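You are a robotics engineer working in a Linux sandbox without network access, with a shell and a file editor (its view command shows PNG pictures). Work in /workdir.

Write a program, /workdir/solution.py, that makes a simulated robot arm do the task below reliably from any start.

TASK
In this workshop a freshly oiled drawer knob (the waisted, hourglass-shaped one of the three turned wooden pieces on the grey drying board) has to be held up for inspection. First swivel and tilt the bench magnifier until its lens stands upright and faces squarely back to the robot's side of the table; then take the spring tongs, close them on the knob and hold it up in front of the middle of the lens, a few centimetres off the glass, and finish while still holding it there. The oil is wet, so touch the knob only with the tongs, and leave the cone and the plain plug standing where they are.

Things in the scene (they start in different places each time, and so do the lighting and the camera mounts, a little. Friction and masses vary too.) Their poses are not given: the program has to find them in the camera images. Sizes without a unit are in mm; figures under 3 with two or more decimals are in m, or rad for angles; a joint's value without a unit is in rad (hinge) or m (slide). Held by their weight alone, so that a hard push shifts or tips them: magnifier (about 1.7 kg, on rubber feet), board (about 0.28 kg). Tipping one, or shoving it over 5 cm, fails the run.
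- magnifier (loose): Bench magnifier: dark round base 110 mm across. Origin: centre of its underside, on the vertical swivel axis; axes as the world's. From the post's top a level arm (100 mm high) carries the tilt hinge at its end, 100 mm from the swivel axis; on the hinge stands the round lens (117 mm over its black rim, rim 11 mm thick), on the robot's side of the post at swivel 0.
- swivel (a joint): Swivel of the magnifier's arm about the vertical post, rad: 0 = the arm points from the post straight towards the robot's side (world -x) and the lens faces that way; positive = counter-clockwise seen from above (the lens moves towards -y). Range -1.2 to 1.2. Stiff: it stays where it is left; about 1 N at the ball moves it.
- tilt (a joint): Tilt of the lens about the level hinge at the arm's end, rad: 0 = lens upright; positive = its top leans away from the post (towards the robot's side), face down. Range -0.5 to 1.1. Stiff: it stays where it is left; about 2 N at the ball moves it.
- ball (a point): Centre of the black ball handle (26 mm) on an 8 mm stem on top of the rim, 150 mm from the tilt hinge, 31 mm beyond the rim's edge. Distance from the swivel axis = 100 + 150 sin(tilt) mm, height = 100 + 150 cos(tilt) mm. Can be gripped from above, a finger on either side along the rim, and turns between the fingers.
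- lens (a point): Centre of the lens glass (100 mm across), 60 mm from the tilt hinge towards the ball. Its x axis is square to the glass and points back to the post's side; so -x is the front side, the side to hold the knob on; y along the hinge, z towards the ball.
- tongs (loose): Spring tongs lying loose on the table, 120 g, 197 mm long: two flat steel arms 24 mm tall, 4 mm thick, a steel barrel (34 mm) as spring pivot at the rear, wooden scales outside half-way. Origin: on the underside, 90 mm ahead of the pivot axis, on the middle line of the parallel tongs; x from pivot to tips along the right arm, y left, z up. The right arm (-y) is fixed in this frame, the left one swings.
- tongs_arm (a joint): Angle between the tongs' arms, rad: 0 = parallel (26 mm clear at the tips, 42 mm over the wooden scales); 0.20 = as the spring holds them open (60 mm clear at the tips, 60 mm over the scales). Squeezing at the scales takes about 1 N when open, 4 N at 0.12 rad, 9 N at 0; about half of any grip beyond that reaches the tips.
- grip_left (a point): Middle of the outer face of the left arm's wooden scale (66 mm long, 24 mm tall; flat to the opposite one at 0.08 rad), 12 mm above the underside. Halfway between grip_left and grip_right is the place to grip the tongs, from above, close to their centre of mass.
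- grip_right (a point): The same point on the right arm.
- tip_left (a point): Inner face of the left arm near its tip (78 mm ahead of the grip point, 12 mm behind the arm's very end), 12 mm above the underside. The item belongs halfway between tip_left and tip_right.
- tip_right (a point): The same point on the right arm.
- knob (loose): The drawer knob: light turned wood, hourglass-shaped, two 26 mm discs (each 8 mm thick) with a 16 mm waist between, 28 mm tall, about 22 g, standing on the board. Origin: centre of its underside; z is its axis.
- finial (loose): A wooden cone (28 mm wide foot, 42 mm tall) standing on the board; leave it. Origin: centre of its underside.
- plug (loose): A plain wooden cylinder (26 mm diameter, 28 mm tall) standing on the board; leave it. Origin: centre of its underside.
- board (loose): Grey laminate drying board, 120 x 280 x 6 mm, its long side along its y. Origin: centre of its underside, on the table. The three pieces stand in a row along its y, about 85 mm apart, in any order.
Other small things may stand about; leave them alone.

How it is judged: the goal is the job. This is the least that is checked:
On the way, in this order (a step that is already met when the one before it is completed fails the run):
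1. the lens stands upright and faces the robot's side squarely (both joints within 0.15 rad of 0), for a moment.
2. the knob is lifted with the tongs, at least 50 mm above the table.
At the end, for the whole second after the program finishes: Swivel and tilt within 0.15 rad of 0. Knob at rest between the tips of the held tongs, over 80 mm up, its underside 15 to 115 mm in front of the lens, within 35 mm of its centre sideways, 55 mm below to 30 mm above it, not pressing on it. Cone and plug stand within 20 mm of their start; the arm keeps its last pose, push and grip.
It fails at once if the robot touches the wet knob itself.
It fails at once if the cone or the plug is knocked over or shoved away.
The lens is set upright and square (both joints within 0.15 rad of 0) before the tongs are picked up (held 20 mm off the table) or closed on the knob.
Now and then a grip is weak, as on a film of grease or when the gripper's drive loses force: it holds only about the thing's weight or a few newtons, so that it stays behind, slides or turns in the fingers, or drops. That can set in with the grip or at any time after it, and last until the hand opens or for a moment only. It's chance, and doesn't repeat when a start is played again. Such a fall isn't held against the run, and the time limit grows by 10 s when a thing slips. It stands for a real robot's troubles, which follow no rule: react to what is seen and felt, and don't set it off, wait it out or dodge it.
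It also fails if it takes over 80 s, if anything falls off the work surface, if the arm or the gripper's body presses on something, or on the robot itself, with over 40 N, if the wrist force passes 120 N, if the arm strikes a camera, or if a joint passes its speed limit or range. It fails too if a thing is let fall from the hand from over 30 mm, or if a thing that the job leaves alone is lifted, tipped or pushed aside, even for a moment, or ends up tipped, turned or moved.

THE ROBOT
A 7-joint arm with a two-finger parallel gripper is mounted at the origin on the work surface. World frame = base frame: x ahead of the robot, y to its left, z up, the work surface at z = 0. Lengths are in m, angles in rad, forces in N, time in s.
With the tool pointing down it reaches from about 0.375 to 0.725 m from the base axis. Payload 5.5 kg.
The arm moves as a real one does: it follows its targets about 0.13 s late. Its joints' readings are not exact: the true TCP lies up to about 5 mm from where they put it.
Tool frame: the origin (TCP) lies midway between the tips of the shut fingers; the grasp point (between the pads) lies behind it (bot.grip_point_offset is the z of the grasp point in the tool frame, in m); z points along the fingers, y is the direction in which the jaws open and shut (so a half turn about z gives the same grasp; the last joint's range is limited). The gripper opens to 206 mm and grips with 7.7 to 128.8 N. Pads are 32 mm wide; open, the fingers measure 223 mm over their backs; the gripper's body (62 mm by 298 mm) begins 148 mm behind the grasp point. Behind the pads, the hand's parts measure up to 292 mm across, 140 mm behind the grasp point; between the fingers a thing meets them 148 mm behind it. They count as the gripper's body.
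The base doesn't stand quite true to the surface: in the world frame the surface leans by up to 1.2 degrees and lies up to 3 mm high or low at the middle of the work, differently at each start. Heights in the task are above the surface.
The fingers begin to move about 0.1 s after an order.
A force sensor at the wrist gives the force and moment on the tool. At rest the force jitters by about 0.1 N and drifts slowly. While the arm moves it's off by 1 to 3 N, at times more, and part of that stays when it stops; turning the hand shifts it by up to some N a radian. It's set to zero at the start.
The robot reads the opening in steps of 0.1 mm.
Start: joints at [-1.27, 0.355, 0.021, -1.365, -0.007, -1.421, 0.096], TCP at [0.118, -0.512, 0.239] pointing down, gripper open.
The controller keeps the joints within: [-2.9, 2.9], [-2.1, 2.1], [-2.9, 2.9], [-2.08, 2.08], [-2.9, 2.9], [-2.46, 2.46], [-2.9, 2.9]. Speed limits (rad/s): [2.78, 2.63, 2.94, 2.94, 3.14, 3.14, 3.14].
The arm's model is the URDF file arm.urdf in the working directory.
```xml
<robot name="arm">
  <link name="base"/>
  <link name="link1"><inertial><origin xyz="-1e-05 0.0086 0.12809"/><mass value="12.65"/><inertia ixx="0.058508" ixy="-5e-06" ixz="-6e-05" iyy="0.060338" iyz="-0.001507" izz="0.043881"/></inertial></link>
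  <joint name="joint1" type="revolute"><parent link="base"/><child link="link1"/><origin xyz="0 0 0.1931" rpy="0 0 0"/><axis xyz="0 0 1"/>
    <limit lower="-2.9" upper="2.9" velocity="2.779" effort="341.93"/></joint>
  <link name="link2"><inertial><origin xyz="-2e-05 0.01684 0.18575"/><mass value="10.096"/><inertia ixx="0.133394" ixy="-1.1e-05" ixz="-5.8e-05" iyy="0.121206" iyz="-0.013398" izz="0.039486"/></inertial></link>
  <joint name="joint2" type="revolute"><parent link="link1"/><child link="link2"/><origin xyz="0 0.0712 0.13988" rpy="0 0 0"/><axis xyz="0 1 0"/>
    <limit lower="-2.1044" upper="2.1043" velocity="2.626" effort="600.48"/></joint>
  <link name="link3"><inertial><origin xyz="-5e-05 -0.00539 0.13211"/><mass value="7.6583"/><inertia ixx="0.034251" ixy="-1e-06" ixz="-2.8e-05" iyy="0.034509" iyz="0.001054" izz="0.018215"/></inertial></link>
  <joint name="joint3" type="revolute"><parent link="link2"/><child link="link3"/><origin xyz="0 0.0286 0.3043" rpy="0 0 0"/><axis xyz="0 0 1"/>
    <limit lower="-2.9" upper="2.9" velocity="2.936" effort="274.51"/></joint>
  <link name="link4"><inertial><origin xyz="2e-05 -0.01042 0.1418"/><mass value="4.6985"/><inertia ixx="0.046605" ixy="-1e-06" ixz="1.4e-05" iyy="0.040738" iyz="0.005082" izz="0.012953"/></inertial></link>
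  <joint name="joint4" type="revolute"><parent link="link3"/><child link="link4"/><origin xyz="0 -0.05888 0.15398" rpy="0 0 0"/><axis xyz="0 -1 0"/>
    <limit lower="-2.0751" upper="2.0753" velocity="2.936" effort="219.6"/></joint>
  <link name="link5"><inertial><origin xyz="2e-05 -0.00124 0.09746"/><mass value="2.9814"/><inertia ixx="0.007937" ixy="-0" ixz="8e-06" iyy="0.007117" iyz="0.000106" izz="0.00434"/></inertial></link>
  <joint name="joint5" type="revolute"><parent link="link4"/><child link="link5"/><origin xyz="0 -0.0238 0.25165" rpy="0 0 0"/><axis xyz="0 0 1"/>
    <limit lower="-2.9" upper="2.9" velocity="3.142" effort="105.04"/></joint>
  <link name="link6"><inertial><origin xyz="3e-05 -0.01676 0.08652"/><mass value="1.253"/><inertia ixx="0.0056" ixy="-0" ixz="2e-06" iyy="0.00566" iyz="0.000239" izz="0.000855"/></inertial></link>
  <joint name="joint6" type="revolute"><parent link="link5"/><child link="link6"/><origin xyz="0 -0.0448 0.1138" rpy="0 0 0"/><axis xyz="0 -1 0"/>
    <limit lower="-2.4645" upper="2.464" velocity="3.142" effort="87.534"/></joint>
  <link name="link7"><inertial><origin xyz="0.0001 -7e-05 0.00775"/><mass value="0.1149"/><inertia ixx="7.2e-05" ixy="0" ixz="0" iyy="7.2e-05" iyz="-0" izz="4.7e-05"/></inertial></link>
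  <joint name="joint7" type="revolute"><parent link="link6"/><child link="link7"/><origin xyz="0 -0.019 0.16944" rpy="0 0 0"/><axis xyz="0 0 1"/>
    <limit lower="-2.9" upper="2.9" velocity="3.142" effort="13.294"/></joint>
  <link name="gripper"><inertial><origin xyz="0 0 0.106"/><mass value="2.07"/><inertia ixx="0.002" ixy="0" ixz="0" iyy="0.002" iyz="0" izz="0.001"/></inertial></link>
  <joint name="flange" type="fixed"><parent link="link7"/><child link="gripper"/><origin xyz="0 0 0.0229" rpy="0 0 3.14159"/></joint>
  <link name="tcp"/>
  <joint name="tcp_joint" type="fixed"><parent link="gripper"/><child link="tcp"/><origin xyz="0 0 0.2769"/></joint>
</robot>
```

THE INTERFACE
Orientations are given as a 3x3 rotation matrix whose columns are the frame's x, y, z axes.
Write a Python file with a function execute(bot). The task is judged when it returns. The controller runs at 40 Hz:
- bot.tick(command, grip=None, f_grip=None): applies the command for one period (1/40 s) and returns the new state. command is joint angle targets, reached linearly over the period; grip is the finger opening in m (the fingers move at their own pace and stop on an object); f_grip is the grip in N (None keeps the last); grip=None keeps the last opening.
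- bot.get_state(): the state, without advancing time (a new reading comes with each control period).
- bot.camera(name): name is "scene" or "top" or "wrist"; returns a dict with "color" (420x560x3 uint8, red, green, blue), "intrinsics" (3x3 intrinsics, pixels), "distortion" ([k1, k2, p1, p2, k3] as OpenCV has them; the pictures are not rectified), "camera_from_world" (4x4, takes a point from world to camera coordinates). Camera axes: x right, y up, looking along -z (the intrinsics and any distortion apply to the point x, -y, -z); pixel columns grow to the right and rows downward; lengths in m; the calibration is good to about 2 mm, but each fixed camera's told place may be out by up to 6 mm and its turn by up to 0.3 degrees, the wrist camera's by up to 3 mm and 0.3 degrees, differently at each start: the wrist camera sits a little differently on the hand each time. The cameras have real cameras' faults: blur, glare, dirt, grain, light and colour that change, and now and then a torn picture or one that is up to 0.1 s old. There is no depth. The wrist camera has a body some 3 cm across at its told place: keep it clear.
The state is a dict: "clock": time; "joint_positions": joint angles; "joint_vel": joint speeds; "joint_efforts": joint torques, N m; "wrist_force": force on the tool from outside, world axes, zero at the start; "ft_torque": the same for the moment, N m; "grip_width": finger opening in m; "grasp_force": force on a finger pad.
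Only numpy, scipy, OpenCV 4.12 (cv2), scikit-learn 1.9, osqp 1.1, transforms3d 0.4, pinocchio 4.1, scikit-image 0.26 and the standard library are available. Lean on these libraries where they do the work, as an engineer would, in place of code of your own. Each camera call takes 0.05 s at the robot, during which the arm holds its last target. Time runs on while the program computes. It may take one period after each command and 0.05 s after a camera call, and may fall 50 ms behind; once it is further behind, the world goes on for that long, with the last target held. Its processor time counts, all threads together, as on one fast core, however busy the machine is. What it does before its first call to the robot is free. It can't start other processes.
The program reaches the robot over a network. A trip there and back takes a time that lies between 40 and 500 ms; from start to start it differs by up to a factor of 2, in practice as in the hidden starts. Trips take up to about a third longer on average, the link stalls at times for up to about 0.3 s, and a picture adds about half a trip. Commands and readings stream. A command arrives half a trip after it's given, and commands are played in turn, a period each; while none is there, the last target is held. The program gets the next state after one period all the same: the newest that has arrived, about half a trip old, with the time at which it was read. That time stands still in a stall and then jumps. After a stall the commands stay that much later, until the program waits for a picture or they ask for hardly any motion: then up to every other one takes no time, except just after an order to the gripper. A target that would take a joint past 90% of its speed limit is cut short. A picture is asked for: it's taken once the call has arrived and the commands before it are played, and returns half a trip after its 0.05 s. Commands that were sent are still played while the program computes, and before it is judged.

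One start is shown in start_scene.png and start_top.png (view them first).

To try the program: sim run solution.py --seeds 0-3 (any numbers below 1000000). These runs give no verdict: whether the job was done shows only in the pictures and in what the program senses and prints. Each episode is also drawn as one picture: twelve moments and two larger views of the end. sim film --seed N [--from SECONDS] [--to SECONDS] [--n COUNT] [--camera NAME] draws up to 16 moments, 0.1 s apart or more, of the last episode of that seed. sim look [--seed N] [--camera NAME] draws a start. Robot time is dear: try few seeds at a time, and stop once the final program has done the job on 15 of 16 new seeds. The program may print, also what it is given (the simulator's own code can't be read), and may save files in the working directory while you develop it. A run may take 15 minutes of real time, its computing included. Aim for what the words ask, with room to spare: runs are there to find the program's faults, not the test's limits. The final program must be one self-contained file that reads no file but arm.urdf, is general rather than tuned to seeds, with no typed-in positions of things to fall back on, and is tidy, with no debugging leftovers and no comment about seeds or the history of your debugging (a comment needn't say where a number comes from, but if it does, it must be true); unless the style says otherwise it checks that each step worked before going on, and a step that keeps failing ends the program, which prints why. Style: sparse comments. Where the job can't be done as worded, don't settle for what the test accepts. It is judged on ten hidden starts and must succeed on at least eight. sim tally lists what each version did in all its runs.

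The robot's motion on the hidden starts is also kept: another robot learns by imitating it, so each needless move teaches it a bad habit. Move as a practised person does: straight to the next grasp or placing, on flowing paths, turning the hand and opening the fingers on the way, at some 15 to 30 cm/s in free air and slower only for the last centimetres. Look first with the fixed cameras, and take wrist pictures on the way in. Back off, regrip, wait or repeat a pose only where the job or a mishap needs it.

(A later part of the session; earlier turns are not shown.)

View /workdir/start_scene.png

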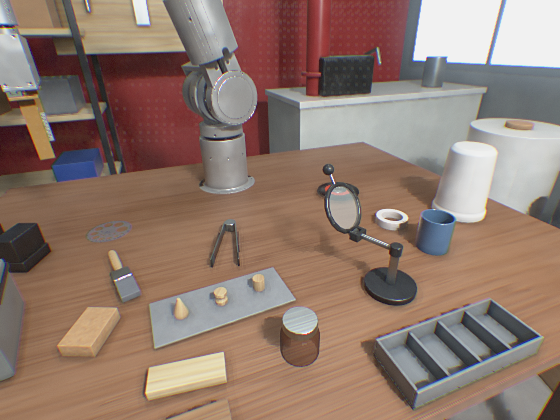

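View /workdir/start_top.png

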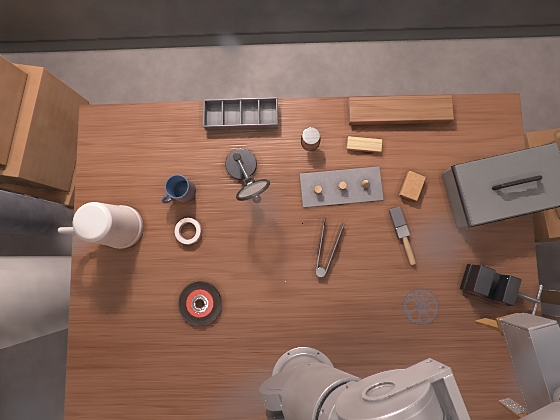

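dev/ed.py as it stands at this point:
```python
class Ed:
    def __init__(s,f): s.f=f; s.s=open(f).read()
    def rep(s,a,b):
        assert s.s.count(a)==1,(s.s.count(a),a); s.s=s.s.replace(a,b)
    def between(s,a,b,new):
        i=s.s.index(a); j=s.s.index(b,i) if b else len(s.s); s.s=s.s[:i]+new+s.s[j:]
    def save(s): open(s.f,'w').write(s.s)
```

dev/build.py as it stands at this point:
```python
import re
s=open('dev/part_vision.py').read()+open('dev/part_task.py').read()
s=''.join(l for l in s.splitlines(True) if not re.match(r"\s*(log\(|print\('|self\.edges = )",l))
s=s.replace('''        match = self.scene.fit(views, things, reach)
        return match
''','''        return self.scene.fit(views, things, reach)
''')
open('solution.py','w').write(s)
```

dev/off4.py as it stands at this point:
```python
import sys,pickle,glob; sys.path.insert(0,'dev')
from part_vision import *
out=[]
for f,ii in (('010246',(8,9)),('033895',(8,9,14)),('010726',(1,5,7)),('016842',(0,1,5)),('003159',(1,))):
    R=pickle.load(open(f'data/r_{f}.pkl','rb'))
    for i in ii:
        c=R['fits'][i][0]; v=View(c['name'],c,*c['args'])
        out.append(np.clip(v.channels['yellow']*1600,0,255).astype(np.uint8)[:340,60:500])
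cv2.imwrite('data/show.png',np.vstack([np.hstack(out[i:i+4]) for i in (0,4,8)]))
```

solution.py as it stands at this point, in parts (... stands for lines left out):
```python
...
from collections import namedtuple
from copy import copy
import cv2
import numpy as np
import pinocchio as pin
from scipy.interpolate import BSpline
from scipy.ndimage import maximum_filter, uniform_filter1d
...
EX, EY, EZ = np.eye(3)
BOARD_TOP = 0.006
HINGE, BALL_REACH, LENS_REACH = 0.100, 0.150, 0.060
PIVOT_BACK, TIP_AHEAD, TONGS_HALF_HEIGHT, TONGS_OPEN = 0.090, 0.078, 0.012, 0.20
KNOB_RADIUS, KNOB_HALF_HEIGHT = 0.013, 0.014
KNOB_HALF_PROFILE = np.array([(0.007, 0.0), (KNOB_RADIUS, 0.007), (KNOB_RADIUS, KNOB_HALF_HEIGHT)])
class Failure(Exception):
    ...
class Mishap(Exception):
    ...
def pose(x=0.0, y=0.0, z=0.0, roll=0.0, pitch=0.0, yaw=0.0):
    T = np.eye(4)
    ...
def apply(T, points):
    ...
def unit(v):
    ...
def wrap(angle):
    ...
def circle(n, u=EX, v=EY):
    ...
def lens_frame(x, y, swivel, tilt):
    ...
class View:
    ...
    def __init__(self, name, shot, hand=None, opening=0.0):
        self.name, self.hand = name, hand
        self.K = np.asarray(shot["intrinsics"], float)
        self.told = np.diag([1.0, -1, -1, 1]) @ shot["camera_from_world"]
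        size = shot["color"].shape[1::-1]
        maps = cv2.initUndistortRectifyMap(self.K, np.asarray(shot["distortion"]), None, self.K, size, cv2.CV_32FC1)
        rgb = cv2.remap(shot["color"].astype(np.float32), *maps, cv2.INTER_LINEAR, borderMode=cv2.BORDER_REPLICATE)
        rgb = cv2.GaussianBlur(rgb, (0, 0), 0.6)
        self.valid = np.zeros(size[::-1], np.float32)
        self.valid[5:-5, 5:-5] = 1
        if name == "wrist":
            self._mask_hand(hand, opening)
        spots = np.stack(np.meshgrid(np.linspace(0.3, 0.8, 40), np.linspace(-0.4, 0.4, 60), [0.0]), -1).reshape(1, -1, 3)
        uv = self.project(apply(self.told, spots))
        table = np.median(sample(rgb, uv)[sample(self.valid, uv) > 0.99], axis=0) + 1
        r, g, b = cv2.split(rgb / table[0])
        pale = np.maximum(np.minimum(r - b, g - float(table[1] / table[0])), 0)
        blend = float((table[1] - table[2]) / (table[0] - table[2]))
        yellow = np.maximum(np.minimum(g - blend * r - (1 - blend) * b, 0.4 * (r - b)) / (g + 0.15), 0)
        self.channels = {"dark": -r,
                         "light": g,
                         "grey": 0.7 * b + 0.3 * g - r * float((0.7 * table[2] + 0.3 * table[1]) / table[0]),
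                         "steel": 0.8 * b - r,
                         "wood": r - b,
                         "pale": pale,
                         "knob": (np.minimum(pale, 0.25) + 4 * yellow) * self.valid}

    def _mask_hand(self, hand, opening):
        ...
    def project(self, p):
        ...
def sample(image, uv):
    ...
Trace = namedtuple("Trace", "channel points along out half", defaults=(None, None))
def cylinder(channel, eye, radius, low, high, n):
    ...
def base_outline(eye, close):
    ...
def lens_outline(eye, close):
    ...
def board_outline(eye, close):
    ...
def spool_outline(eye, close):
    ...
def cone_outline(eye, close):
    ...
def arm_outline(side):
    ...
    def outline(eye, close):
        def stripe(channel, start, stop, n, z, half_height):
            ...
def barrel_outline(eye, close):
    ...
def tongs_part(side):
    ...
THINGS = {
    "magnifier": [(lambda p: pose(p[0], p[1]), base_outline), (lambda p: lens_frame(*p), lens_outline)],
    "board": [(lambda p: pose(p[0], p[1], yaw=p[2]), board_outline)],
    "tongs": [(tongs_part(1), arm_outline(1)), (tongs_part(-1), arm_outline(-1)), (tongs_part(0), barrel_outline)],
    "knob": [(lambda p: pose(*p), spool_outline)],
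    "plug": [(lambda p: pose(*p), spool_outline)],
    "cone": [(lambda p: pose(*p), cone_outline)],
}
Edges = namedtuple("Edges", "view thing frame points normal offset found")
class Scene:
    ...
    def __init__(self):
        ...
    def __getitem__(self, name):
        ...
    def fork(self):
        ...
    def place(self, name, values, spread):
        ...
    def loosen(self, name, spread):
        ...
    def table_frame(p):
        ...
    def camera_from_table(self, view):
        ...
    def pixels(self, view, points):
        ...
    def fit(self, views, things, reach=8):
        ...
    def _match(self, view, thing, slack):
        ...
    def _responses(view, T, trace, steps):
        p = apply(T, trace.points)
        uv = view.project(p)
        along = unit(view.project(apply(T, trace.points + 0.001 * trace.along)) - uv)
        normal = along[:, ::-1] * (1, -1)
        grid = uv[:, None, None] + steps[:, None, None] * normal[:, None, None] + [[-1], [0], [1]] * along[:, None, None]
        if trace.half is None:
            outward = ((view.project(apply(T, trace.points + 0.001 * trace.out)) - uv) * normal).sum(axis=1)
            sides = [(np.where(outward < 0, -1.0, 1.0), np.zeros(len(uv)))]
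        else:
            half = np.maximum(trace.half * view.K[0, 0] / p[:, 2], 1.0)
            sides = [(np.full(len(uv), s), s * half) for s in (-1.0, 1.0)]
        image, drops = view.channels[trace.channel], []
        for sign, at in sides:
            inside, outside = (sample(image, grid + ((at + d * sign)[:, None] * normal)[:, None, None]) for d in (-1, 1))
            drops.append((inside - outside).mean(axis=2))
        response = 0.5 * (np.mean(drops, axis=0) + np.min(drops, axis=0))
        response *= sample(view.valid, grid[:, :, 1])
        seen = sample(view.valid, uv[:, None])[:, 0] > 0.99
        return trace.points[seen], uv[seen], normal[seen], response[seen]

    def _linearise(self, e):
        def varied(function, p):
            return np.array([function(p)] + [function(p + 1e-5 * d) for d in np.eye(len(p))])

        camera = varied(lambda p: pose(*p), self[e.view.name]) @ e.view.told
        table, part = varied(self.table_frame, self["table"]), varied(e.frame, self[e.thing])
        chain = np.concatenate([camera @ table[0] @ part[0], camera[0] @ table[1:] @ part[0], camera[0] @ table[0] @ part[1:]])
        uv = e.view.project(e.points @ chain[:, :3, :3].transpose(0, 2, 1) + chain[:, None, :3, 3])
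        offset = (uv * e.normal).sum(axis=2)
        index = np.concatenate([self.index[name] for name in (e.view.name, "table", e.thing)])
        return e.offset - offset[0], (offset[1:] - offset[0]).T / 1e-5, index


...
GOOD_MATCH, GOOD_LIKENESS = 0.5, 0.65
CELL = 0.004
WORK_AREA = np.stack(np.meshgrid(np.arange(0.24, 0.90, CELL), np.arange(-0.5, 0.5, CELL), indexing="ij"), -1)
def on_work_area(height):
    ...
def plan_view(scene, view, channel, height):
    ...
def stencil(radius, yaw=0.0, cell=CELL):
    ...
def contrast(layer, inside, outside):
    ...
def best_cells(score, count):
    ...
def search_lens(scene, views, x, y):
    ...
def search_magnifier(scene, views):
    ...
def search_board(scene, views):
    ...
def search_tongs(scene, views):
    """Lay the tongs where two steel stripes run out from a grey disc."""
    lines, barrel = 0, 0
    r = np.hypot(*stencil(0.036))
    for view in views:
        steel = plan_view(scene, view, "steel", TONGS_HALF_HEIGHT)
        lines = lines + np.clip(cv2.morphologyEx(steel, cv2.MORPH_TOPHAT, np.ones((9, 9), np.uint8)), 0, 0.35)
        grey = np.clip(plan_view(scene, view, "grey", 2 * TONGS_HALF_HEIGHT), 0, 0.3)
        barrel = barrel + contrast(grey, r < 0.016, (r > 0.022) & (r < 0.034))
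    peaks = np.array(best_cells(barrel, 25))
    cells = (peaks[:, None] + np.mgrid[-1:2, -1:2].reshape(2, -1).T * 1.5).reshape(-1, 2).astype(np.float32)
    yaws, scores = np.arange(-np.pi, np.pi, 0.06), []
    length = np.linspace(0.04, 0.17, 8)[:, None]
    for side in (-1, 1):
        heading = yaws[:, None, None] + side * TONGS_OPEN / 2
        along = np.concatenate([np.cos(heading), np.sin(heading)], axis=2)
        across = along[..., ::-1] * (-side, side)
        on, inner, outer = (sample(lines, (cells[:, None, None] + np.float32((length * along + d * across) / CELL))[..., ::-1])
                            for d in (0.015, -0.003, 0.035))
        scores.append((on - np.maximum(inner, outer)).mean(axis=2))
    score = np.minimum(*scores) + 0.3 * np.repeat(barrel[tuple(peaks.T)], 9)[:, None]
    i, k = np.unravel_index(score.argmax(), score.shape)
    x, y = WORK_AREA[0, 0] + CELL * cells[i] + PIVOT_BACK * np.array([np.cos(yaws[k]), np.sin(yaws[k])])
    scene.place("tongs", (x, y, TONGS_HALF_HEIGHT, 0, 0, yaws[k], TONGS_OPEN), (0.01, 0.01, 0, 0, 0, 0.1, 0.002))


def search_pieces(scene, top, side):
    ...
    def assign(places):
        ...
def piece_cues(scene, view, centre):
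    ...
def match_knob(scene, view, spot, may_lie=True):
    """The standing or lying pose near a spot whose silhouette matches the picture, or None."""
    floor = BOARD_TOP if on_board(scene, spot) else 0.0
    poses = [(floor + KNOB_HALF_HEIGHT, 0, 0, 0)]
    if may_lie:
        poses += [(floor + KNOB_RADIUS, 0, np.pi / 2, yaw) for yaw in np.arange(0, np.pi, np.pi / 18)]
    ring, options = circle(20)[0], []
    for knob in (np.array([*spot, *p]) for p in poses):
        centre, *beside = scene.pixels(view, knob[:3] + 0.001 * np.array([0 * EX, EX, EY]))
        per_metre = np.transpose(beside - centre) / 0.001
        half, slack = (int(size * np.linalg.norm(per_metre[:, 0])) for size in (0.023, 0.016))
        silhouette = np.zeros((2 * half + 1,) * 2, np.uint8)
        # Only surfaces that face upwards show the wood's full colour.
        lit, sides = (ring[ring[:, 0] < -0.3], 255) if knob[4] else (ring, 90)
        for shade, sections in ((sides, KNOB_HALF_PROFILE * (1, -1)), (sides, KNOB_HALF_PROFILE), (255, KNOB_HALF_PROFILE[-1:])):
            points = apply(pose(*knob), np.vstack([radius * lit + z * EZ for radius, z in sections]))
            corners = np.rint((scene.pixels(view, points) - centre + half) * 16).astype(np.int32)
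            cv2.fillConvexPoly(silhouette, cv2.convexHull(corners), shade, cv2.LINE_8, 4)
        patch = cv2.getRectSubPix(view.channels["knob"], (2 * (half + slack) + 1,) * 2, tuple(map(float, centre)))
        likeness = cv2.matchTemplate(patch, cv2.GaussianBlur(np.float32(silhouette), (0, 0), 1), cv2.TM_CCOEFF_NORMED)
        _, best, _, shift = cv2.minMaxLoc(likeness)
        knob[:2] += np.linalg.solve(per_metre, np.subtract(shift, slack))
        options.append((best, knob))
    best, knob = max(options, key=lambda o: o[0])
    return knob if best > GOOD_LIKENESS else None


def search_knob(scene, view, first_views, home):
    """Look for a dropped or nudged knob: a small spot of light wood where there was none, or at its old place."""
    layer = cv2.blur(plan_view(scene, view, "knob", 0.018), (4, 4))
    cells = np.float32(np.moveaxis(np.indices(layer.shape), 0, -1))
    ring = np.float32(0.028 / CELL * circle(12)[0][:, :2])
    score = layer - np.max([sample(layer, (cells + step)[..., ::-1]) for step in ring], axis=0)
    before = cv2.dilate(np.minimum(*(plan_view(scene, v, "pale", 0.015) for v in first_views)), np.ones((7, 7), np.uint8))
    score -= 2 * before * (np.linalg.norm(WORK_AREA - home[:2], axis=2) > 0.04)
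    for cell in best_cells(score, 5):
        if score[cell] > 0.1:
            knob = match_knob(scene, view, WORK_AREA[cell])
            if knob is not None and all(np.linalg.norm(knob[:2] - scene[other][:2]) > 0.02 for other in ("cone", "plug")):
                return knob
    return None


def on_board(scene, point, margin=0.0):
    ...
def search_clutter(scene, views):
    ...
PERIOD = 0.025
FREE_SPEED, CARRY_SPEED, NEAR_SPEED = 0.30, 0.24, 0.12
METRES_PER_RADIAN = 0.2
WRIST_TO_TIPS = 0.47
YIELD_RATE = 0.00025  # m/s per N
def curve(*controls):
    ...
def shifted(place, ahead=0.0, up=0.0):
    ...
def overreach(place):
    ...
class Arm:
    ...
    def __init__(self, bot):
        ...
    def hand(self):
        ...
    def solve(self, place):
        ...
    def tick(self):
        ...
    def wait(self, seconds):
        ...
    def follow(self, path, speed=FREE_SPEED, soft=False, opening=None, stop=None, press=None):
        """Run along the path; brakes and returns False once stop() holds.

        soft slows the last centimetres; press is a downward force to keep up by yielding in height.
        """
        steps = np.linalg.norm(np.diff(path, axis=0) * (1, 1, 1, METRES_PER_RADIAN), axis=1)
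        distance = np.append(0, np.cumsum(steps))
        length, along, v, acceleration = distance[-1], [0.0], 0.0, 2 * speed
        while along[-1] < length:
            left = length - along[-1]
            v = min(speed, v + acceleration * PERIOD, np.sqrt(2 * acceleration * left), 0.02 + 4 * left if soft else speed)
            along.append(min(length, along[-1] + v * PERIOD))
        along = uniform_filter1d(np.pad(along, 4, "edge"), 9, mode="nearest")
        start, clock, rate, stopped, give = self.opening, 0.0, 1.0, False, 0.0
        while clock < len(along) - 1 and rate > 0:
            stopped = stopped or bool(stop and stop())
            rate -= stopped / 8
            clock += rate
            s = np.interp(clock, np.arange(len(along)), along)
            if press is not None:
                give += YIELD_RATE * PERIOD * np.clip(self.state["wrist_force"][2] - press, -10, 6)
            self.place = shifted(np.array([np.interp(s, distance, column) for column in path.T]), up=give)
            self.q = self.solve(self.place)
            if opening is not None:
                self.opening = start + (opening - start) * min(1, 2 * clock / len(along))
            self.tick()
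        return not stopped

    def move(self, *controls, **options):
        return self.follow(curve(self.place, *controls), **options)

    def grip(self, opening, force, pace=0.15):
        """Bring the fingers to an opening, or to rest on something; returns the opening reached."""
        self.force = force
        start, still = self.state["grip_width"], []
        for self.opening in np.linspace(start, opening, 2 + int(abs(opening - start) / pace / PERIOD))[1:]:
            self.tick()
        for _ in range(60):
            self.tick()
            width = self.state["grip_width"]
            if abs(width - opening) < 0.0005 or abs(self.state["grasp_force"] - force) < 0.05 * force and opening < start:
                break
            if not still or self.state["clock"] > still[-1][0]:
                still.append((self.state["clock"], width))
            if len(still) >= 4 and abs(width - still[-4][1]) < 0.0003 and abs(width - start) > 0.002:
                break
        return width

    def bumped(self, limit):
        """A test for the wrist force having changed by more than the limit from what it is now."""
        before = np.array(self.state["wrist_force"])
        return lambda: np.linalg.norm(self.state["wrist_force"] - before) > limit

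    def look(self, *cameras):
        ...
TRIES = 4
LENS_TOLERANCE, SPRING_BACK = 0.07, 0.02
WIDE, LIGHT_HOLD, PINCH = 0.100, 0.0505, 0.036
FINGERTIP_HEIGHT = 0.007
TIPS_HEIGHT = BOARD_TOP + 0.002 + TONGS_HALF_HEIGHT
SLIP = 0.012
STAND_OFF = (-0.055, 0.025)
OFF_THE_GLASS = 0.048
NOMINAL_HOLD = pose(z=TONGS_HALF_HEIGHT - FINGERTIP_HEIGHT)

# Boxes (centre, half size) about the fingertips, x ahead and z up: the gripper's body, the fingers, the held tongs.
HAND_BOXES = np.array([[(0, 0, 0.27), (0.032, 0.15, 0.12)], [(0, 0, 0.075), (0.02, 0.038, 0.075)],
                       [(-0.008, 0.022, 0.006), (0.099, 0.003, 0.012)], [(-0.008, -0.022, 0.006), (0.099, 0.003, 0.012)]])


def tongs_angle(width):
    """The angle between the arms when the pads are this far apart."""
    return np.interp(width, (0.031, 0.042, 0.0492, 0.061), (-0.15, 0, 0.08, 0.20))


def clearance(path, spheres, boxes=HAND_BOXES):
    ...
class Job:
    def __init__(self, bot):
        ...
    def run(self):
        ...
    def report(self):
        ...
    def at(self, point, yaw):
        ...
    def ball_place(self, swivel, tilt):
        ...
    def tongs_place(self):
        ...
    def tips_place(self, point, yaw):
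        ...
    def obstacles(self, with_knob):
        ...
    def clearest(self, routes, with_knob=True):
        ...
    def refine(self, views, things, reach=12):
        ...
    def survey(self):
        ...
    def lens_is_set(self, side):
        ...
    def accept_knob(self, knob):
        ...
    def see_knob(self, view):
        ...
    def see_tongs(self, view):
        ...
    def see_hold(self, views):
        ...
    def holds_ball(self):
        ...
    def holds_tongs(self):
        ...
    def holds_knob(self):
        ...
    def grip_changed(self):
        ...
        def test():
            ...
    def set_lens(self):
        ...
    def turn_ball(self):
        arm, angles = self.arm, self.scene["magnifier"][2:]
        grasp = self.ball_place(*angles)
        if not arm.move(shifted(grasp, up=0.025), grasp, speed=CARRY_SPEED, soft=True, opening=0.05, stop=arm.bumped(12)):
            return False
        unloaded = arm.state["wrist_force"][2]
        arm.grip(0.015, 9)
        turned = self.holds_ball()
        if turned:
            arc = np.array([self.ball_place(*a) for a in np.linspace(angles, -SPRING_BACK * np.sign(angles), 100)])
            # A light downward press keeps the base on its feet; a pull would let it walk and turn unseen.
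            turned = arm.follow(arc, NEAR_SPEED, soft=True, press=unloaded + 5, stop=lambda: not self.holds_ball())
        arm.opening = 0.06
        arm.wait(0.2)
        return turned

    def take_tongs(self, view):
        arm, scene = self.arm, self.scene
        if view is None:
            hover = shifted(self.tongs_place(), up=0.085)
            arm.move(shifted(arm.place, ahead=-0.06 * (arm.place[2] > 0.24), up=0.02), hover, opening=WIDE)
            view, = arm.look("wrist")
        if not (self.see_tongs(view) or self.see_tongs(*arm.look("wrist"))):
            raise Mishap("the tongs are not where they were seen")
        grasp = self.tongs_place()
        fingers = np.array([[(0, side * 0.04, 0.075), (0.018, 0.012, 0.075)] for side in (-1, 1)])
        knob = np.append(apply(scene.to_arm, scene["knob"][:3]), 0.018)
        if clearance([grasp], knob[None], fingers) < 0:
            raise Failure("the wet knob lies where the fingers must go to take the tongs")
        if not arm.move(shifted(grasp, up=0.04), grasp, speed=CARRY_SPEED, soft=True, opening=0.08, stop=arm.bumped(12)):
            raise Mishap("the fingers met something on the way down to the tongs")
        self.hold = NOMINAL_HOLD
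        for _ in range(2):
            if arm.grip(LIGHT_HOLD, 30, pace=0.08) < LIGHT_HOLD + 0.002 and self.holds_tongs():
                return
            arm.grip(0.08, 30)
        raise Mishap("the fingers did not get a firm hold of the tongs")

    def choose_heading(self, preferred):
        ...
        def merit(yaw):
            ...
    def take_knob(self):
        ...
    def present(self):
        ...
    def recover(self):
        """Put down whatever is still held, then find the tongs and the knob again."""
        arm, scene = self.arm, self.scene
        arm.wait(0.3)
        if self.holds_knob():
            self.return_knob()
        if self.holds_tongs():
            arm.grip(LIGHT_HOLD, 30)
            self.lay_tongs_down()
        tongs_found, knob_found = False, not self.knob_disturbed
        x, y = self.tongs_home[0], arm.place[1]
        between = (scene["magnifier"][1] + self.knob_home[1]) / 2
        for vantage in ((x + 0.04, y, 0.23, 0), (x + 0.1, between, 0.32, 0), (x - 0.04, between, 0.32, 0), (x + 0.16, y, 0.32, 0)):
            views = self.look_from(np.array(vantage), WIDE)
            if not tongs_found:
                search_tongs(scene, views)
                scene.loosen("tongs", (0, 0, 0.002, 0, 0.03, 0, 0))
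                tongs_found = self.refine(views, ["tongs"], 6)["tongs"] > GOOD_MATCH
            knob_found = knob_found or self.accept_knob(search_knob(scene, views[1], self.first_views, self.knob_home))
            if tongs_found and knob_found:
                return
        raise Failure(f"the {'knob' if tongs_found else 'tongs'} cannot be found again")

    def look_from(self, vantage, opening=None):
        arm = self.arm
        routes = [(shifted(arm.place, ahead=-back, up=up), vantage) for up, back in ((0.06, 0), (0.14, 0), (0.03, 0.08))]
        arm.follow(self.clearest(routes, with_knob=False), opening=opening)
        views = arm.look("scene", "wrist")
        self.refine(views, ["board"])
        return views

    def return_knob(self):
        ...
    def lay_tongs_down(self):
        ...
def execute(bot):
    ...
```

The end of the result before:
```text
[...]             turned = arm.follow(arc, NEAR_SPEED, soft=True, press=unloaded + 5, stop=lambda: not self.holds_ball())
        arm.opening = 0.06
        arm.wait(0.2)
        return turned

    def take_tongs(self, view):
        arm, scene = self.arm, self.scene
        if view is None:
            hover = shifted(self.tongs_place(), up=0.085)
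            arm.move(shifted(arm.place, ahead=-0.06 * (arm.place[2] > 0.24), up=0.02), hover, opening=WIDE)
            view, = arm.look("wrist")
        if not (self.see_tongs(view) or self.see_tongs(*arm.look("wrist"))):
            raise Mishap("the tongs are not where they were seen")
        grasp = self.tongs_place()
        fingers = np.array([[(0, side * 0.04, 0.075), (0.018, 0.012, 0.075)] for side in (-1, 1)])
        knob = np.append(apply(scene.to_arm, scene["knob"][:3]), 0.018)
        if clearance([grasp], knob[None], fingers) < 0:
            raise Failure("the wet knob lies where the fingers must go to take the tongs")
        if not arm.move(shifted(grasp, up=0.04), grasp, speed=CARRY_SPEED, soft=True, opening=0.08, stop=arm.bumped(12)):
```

```bash
cd /workdir; python3 - <<'E'
import sys; sys.path.insert(0,'dev')
from ed import Ed
e=Ed('dev/part_task.py')
e.between('        start, still = self.state["grip_width"], []','    def bumped','''        start, widths = self.state["grip_width"], {}
        for step in np.linspace(start, opening, 2 + int(abs(opening - start) / pace / PERIOD))[1:]:
            self.opening = step
            self.tick()
        for _ in range(60):
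            self.tick()
            width = widths[self.state["clock"]] = self.state["grip_width"]
            loaded = opening < start and abs(self.state["grasp_force"] - force) < 0.05 * force
            stuck = len(widths) >= 18 and np.ptp(list(widths.values())[-18:]) < 0.0003
            if abs(width - opening) < 0.0005 or loaded or stuck:
                break
        return width

''')
e.rep('''            v = min(speed, v + acceleration * PERIOD, np.sqrt(2 * acceleration * left), 0.02 + 4 * left if soft else speed)
''','''            limit = min(speed, 0.02 + 4 * left) if soft else speed
            v = min(limit, v + acceleration * PERIOD, np.sqrt(2 * acceleration * left))
''')
e.rep('''HAND_BOXES = np.array([[(0, 0, 0.27), (0.032, 0.15, 0.12)], [(0, 0, 0.075), (0.02, 0.038, 0.075)],
                       [(-0.008, 0.022, 0.006), (0.099, 0.003, 0.012)], [(-0.008, -0.022, 0.006), (0.099, 0.003, 0.012)]])''','''HAND_BOXES = np.array([[(0, 0, 0.27), (0.032, 0.15, 0.12)],
                       [(0, 0, 0.075), (0.02, 0.038, 0.075)],
                       [(-0.008, 0.022, 0.006), (0.099, 0.003, 0.012)],
                       [(-0.008, -0.022, 0.006), (0.099, 0.003, 0.012)]])''')
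e.rep('''        if not arm.move(shifted(grasp, up=0.025), grasp, speed=CARRY_SPEED, soft=True, opening=0.05, stop=arm.bumped(12)):
''','''        if not arm.descend(grasp, 0.025, opening=0.05):
''')
e.rep('''        if not arm.move(shifted(grasp, up=0.04), grasp, speed=CARRY_SPEED, soft=True, opening=0.08, stop=arm.bumped(12)):
''','''        if not arm.descend(grasp, 0.04, opening=0.08):
''')
e.rep('''    def grip(self''','''    def descend(self, place, height, opening):
        """Come down on a place from above; False if the fingers meet something first."""
        return self.move(shifted(place, up=height), place, speed=CARRY_SPEED, soft=True, opening=opening,
                         stop=self.bumped(12))

    def grip(self''')
e.rep('''        for vantage in ((x + 0.04, y, 0.23, 0), (x + 0.1, between, 0.32, 0), (x - 0.04, between, 0.32, 0), (x + 0.16, y, 0.32, 0)):
            views = self.look_from(np.array(vantage), WIDE)''','''        for ahead, side, height in ((0.04, y, 0.23), (0.1, between, 0.32), (-0.04, between, 0.32), (0.16, y, 0.32)):
            views = self.look_from(np.array([x + ahead, side, height, 0]), WIDE)''')
e.rep('''        routes = [(shifted(arm.place, ahead=-back, up=up), vantage) for up, back in ((0.06, 0), (0.14, 0), (0.03, 0.08))]''','''        routes = [(shifted(arm.place, -back, up), vantage) for up, back in ((0.06, 0), (0.14, 0), (0.03, 0.08))]''')
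e.save()
e=Ed('dev/part_vision.py')
e.rep('''        spots = np.stack(np.meshgrid(np.linspace(0.3, 0.8, 40), np.linspace(-0.4, 0.4, 60), [0.0]), -1).reshape(1, -1, 3)
        uv = self.project(apply(self.told, spots))''','''        spots = np.stack(np.meshgrid(np.linspace(0.3, 0.8, 40), np.linspace(-0.4, 0.4, 60), [0.0]), -1)
        uv = self.project(apply(self.told, spots))''')
e.rep('''        grid = uv[:, None, None] + steps[:, None, None] * normal[:, None, None] + [[-1], [0], [1]] * along[:, None, None]
''','''        across = uv[:, None, None] + steps[:, None, None] * normal[:, None, None]
        grid = across + [[-1], [0], [1]] * along[:, None, None]
''')
e.rep('''            inside, outside = (sample(image, grid + ((at + d * sign)[:, None] * normal)[:, None, None]) for d in (-1, 1))''','''            inside, outside = (sample(image, grid + ((at + d * sign)[:, None] * normal)[:, None, None])
                               for d in (-1, 1))''')
e.rep('''part[0], camera[0] @ table[1:] @ part[0], camera[0] @ table[0] @ part[1:]])''','''part[0],
                                camera[0] @ table[1:] @ part[0],
                                camera[0] @ table[0] @ part[1:]])''')
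e.rep('''        on, inner, outer = (sample(lines, (cells[:, None, None] + np.float32((length * along + d * across) / CELL))[..., ::-1])
                            for d in (0.015, -0.003, 0.035))''','''        tracks = (np.float32((length * along + d * across) / CELL) for d in (0.015, -0.003, 0.035))
        on, inner, outer = (sample(lines, (cells[:, None, None] + track)[..., ::-1]) for track in tracks)''')
e.rep('''        for shade, sections in ((sides, KNOB_HALF_PROFILE * (1, -1)), (sides, KNOB_HALF_PROFILE), (255, KNOB_HALF_PROFILE[-1:])):''','''        for shade, sections in ((sides, KNOB_HALF_PROFILE * (1, -1)), (sides, KNOB_HALF_PROFILE),
                                (255, KNOB_HALF_PROFILE[-1:])):''')
e.rep('''    before = cv2.dilate(np.minimum(*(plan_view(scene, v, "pale", 0.015) for v in first_views)), np.ones((7, 7), np.uint8))
    score -= 2 * before *''','''    before = maximum_filter(np.minimum(*(plan_view(scene, v, "pale", 0.015) for v in first_views)), 7)
    score -= 2 * before *''')
e.rep('''            if knob is not None and all(np.linalg.norm(knob[:2] - scene[other][:2]) > 0.02 for other in ("cone", "plug")):''','''            if knob is not None and all(np.linalg.norm(knob[:2] - scene[n][:2]) > 0.02 for n in ("cone", "plug")):''')
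e.save()
E
python3 dev/build.py; awk 'length>120{print FILENAME": "FNR": "length}' solution.py; sim run solution.py --seeds 100-107 | grep -v drawn; ls pics | tail -3
```

```text
seed 100: ran (18.97 s, 0.41 s of it while the program computed)
  peaks (forces smoothed over 0.04 s; joint_speed as a share of its limit): {'wrist_N': 12.46, 'joint_speed': 0.39}
  printed:
    Done: swivel +0.01, tilt +0.00; knob held 49 mm in front of the lens, +0 mm to the side, -2 mm above its centre
seed 101: ran (20.52 s, 0.42 s of it while the program computed)
  peaks (forces smoothed over 0.04 s; joint_speed as a share of its limit): {'wrist_N': 13.86, 'joint_speed': 0.38}
  printed:
    Done: swivel +0.02, tilt -0.01; knob held 49 mm in front of the lens, +0 mm to the side, +2 mm above its centre
seed 102: ran (20.1 s, 0.37 s of it while the program computed)
  peaks (forces smoothed over 0.04 s; joint_speed as a share of its limit): {'wrist_N': 13.18, 'joint_speed': 0.31}
  printed:
    Done: swivel +0.00, tilt +0.01; knob held 49 mm in front of the lens, +0 mm to the side, +2 mm above its centre
seed 103: ran (24.41 s, 0.66 s of it while the program computed)
  peaks (forces smoothed over 0.04 s; joint_speed as a share of its limit): {'wrist_N': 18.03, 'joint_speed': 0.4}
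  printed:
    Done: swivel +0.04, tilt -0.01; knob held 49 mm in front of the lens, -0 mm to the side, -1 mm above its centre
seed 104: ran (19.78 s, 0.53 s of it while the program computed)
  peaks (forces smoothed over 0.04 s; joint_speed as a share of its limit): {'wrist_N': 16.91, 'joint_speed': 0.35}
  printed:
    Done: swivel +0.01, tilt -0.01; knob held 49 mm in front of the lens, +0 mm to the side, -2 mm above its centre
seed 105: ran (21.38 s, 0.52 s of it while the program computed)
  peaks (forces smoothed over 0.04 s; joint_speed as a share of its limit): {'wrist_N': 15.94, 'joint_speed': 0.37}
  printed:
    Done: swivel +0.02, tilt -0.00; knob held 43 mm in front of the lens, -0 mm to the side, +2 mm above its centre
seed 106: ran (20.81 s, 0.75 s of it while the program computed)
  peaks (forces smoothed over 0.04 s; joint_speed as a share of its limit): {'wrist_N': 11.73, 'joint_speed': 0.33}
  printed:
    Done: swivel -0.04, tilt +0.03; knob held 49 mm in front of the lens, +0 mm to the side, -1 mm above its centre
seed 107: ran (20.6 s, 0.3 s of it while the program computed)
  peaks (forces smoothed over 0.04 s; joint_speed as a share of its limit): {'wrist_N': 18.13, 'joint_speed': 0.34}
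  printed:
    Done: swivel -0.03, tilt +0.01; knob held 49 mm in front of the lens, +0 mm to the side, +0 mm above its centre
8 run
look_7.png
look_8.png
look_9.png
```

```bash
cd /workdir; cat > dev/ends.py <<'E'
import sys,glob,cv2,numpy as np,os
out=[]
for s in range(int(sys.argv[1]),int(sys.argv[2])+1):
    f=max(glob.glob(f'pics/film_*_{s}.png'),key=os.path.getmtime); im=cv2.imread(f)
    t=np.hstack([cv2.resize(im[675:1000,150:500],(280,260)),cv2.resize(im[780:975,760:1020],(347,260)),cv2.resize(im[520:660,960:1180],(340,260))])
    cv2.putText(t,str(s),(4,20),0,.7,(0,255,255),2); out.append(t)
cv2.imwrite('data/show.png',np.vstack([np.hstack(out[i:i+2]) for i in range(0,len(out),2)]))
E
python3 dev/ends.py 100 107; ls pics/*_103.png; sim film --seed 103 --from 8 --to 24 --n 16
```

View /workdir/data/show.png

```text
pics/film_39_103.png
picture: /workdir/pics/part_0_103.png
```

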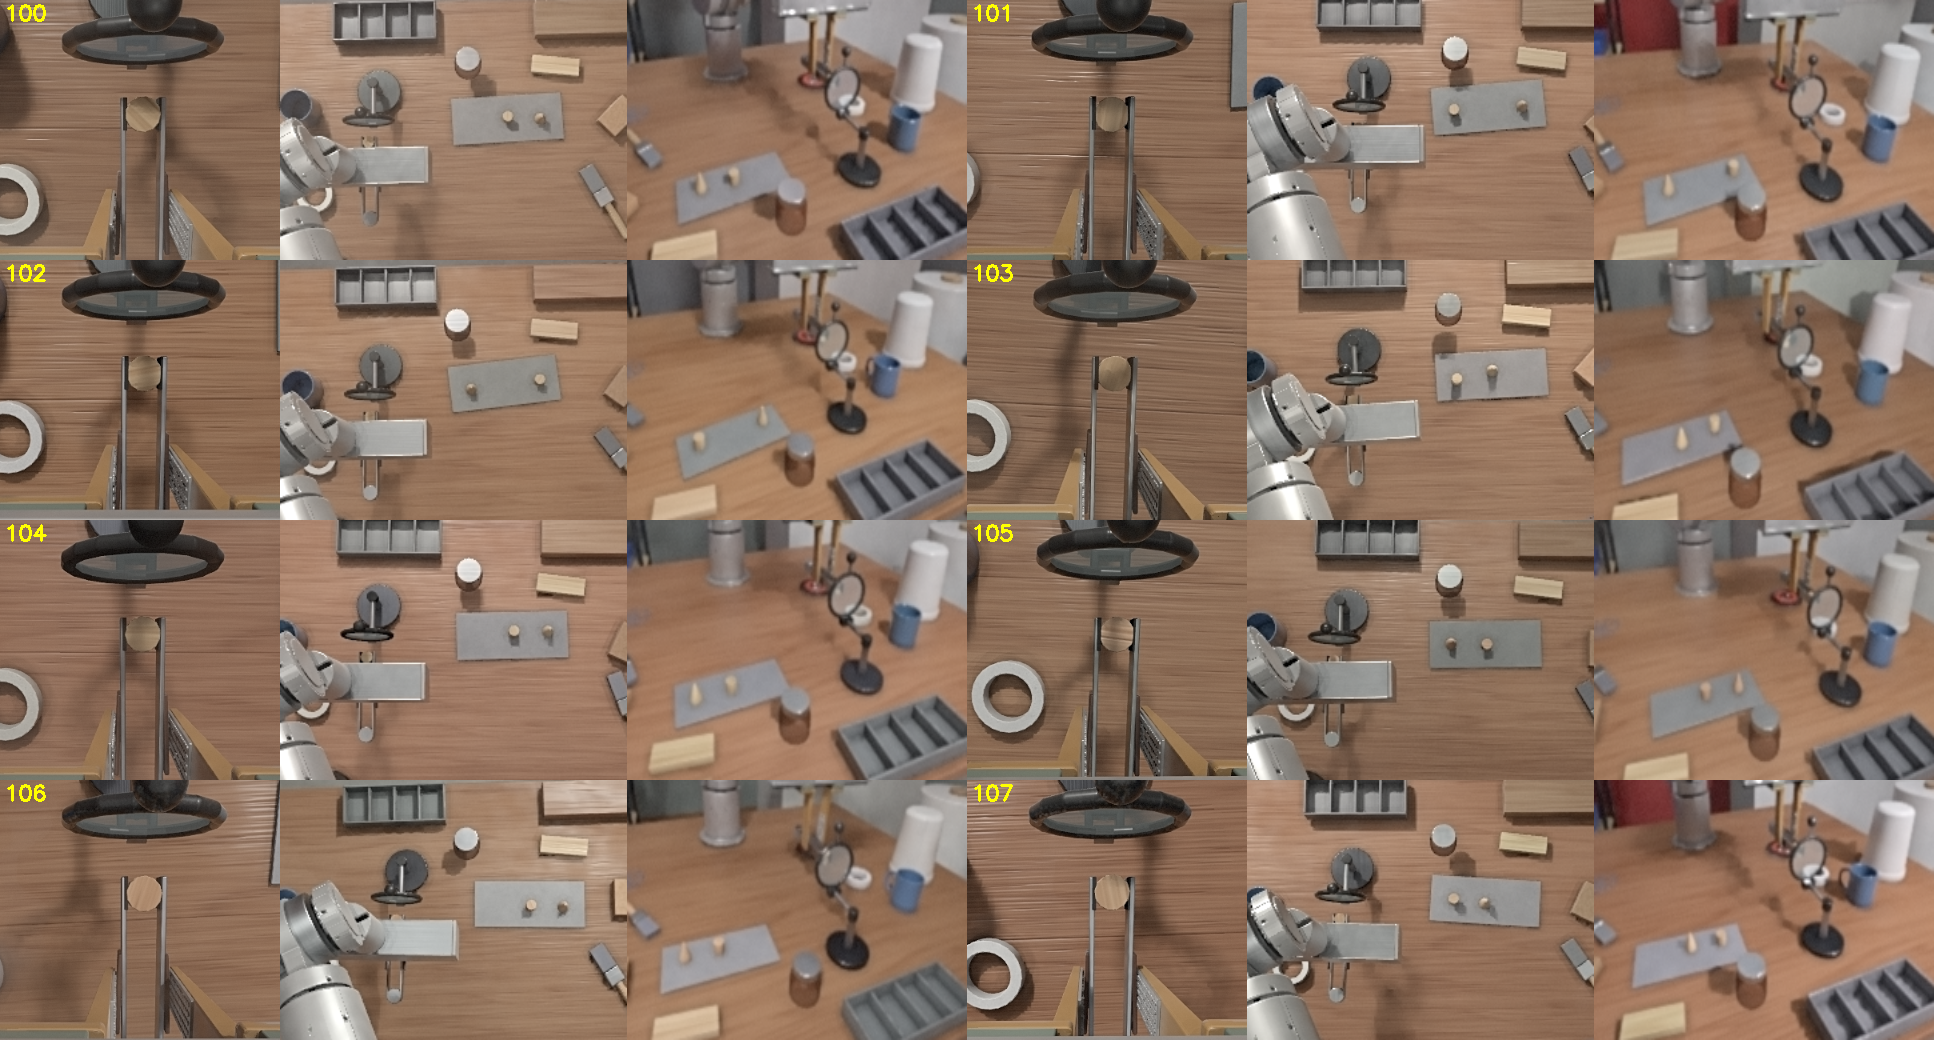

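```bash
cd /workdir; cat > dev/starts.sh <<'E'
fs=""; for s in $(seq $1 $2); do fs="$fs $(sim look --seed $s --camera scene | awk '{print $2}')"; done
python3 - $1 $fs <<'P'
import sys,cv2,numpy as np,glob,os
o=[]
for i,f in enumerate(sys.argv[2:]):
    s=int(sys.argv[1])+i
    a=cv2.resize(cv2.imread(f)[255:345,140:330],None,fx=2.5,fy=2.5,interpolation=cv2.INTER_CUBIC)
    b=cv2.imread(max(glob.glob(f'pics/film_*_{s}.png'),key=os.path.getmtime))[586:635,975:1077]
    t=np.vstack([a,cv2.resize(b,a.shape[1::-1],interpolation=cv2.INTER_CUBIC)]); cv2.putText(t,str(s),(4,20),0,.7,(0,255,255),2); o.append(t)
cv2.imwrite('data/show2.png',np.vstack([np.hstack(o[:4]),np.hstack(o[4:])]))
P
E
bash dev/starts.sh 100 107
```

View /workdir/data/show2.png

View /workdir/pics/part_0_103.png

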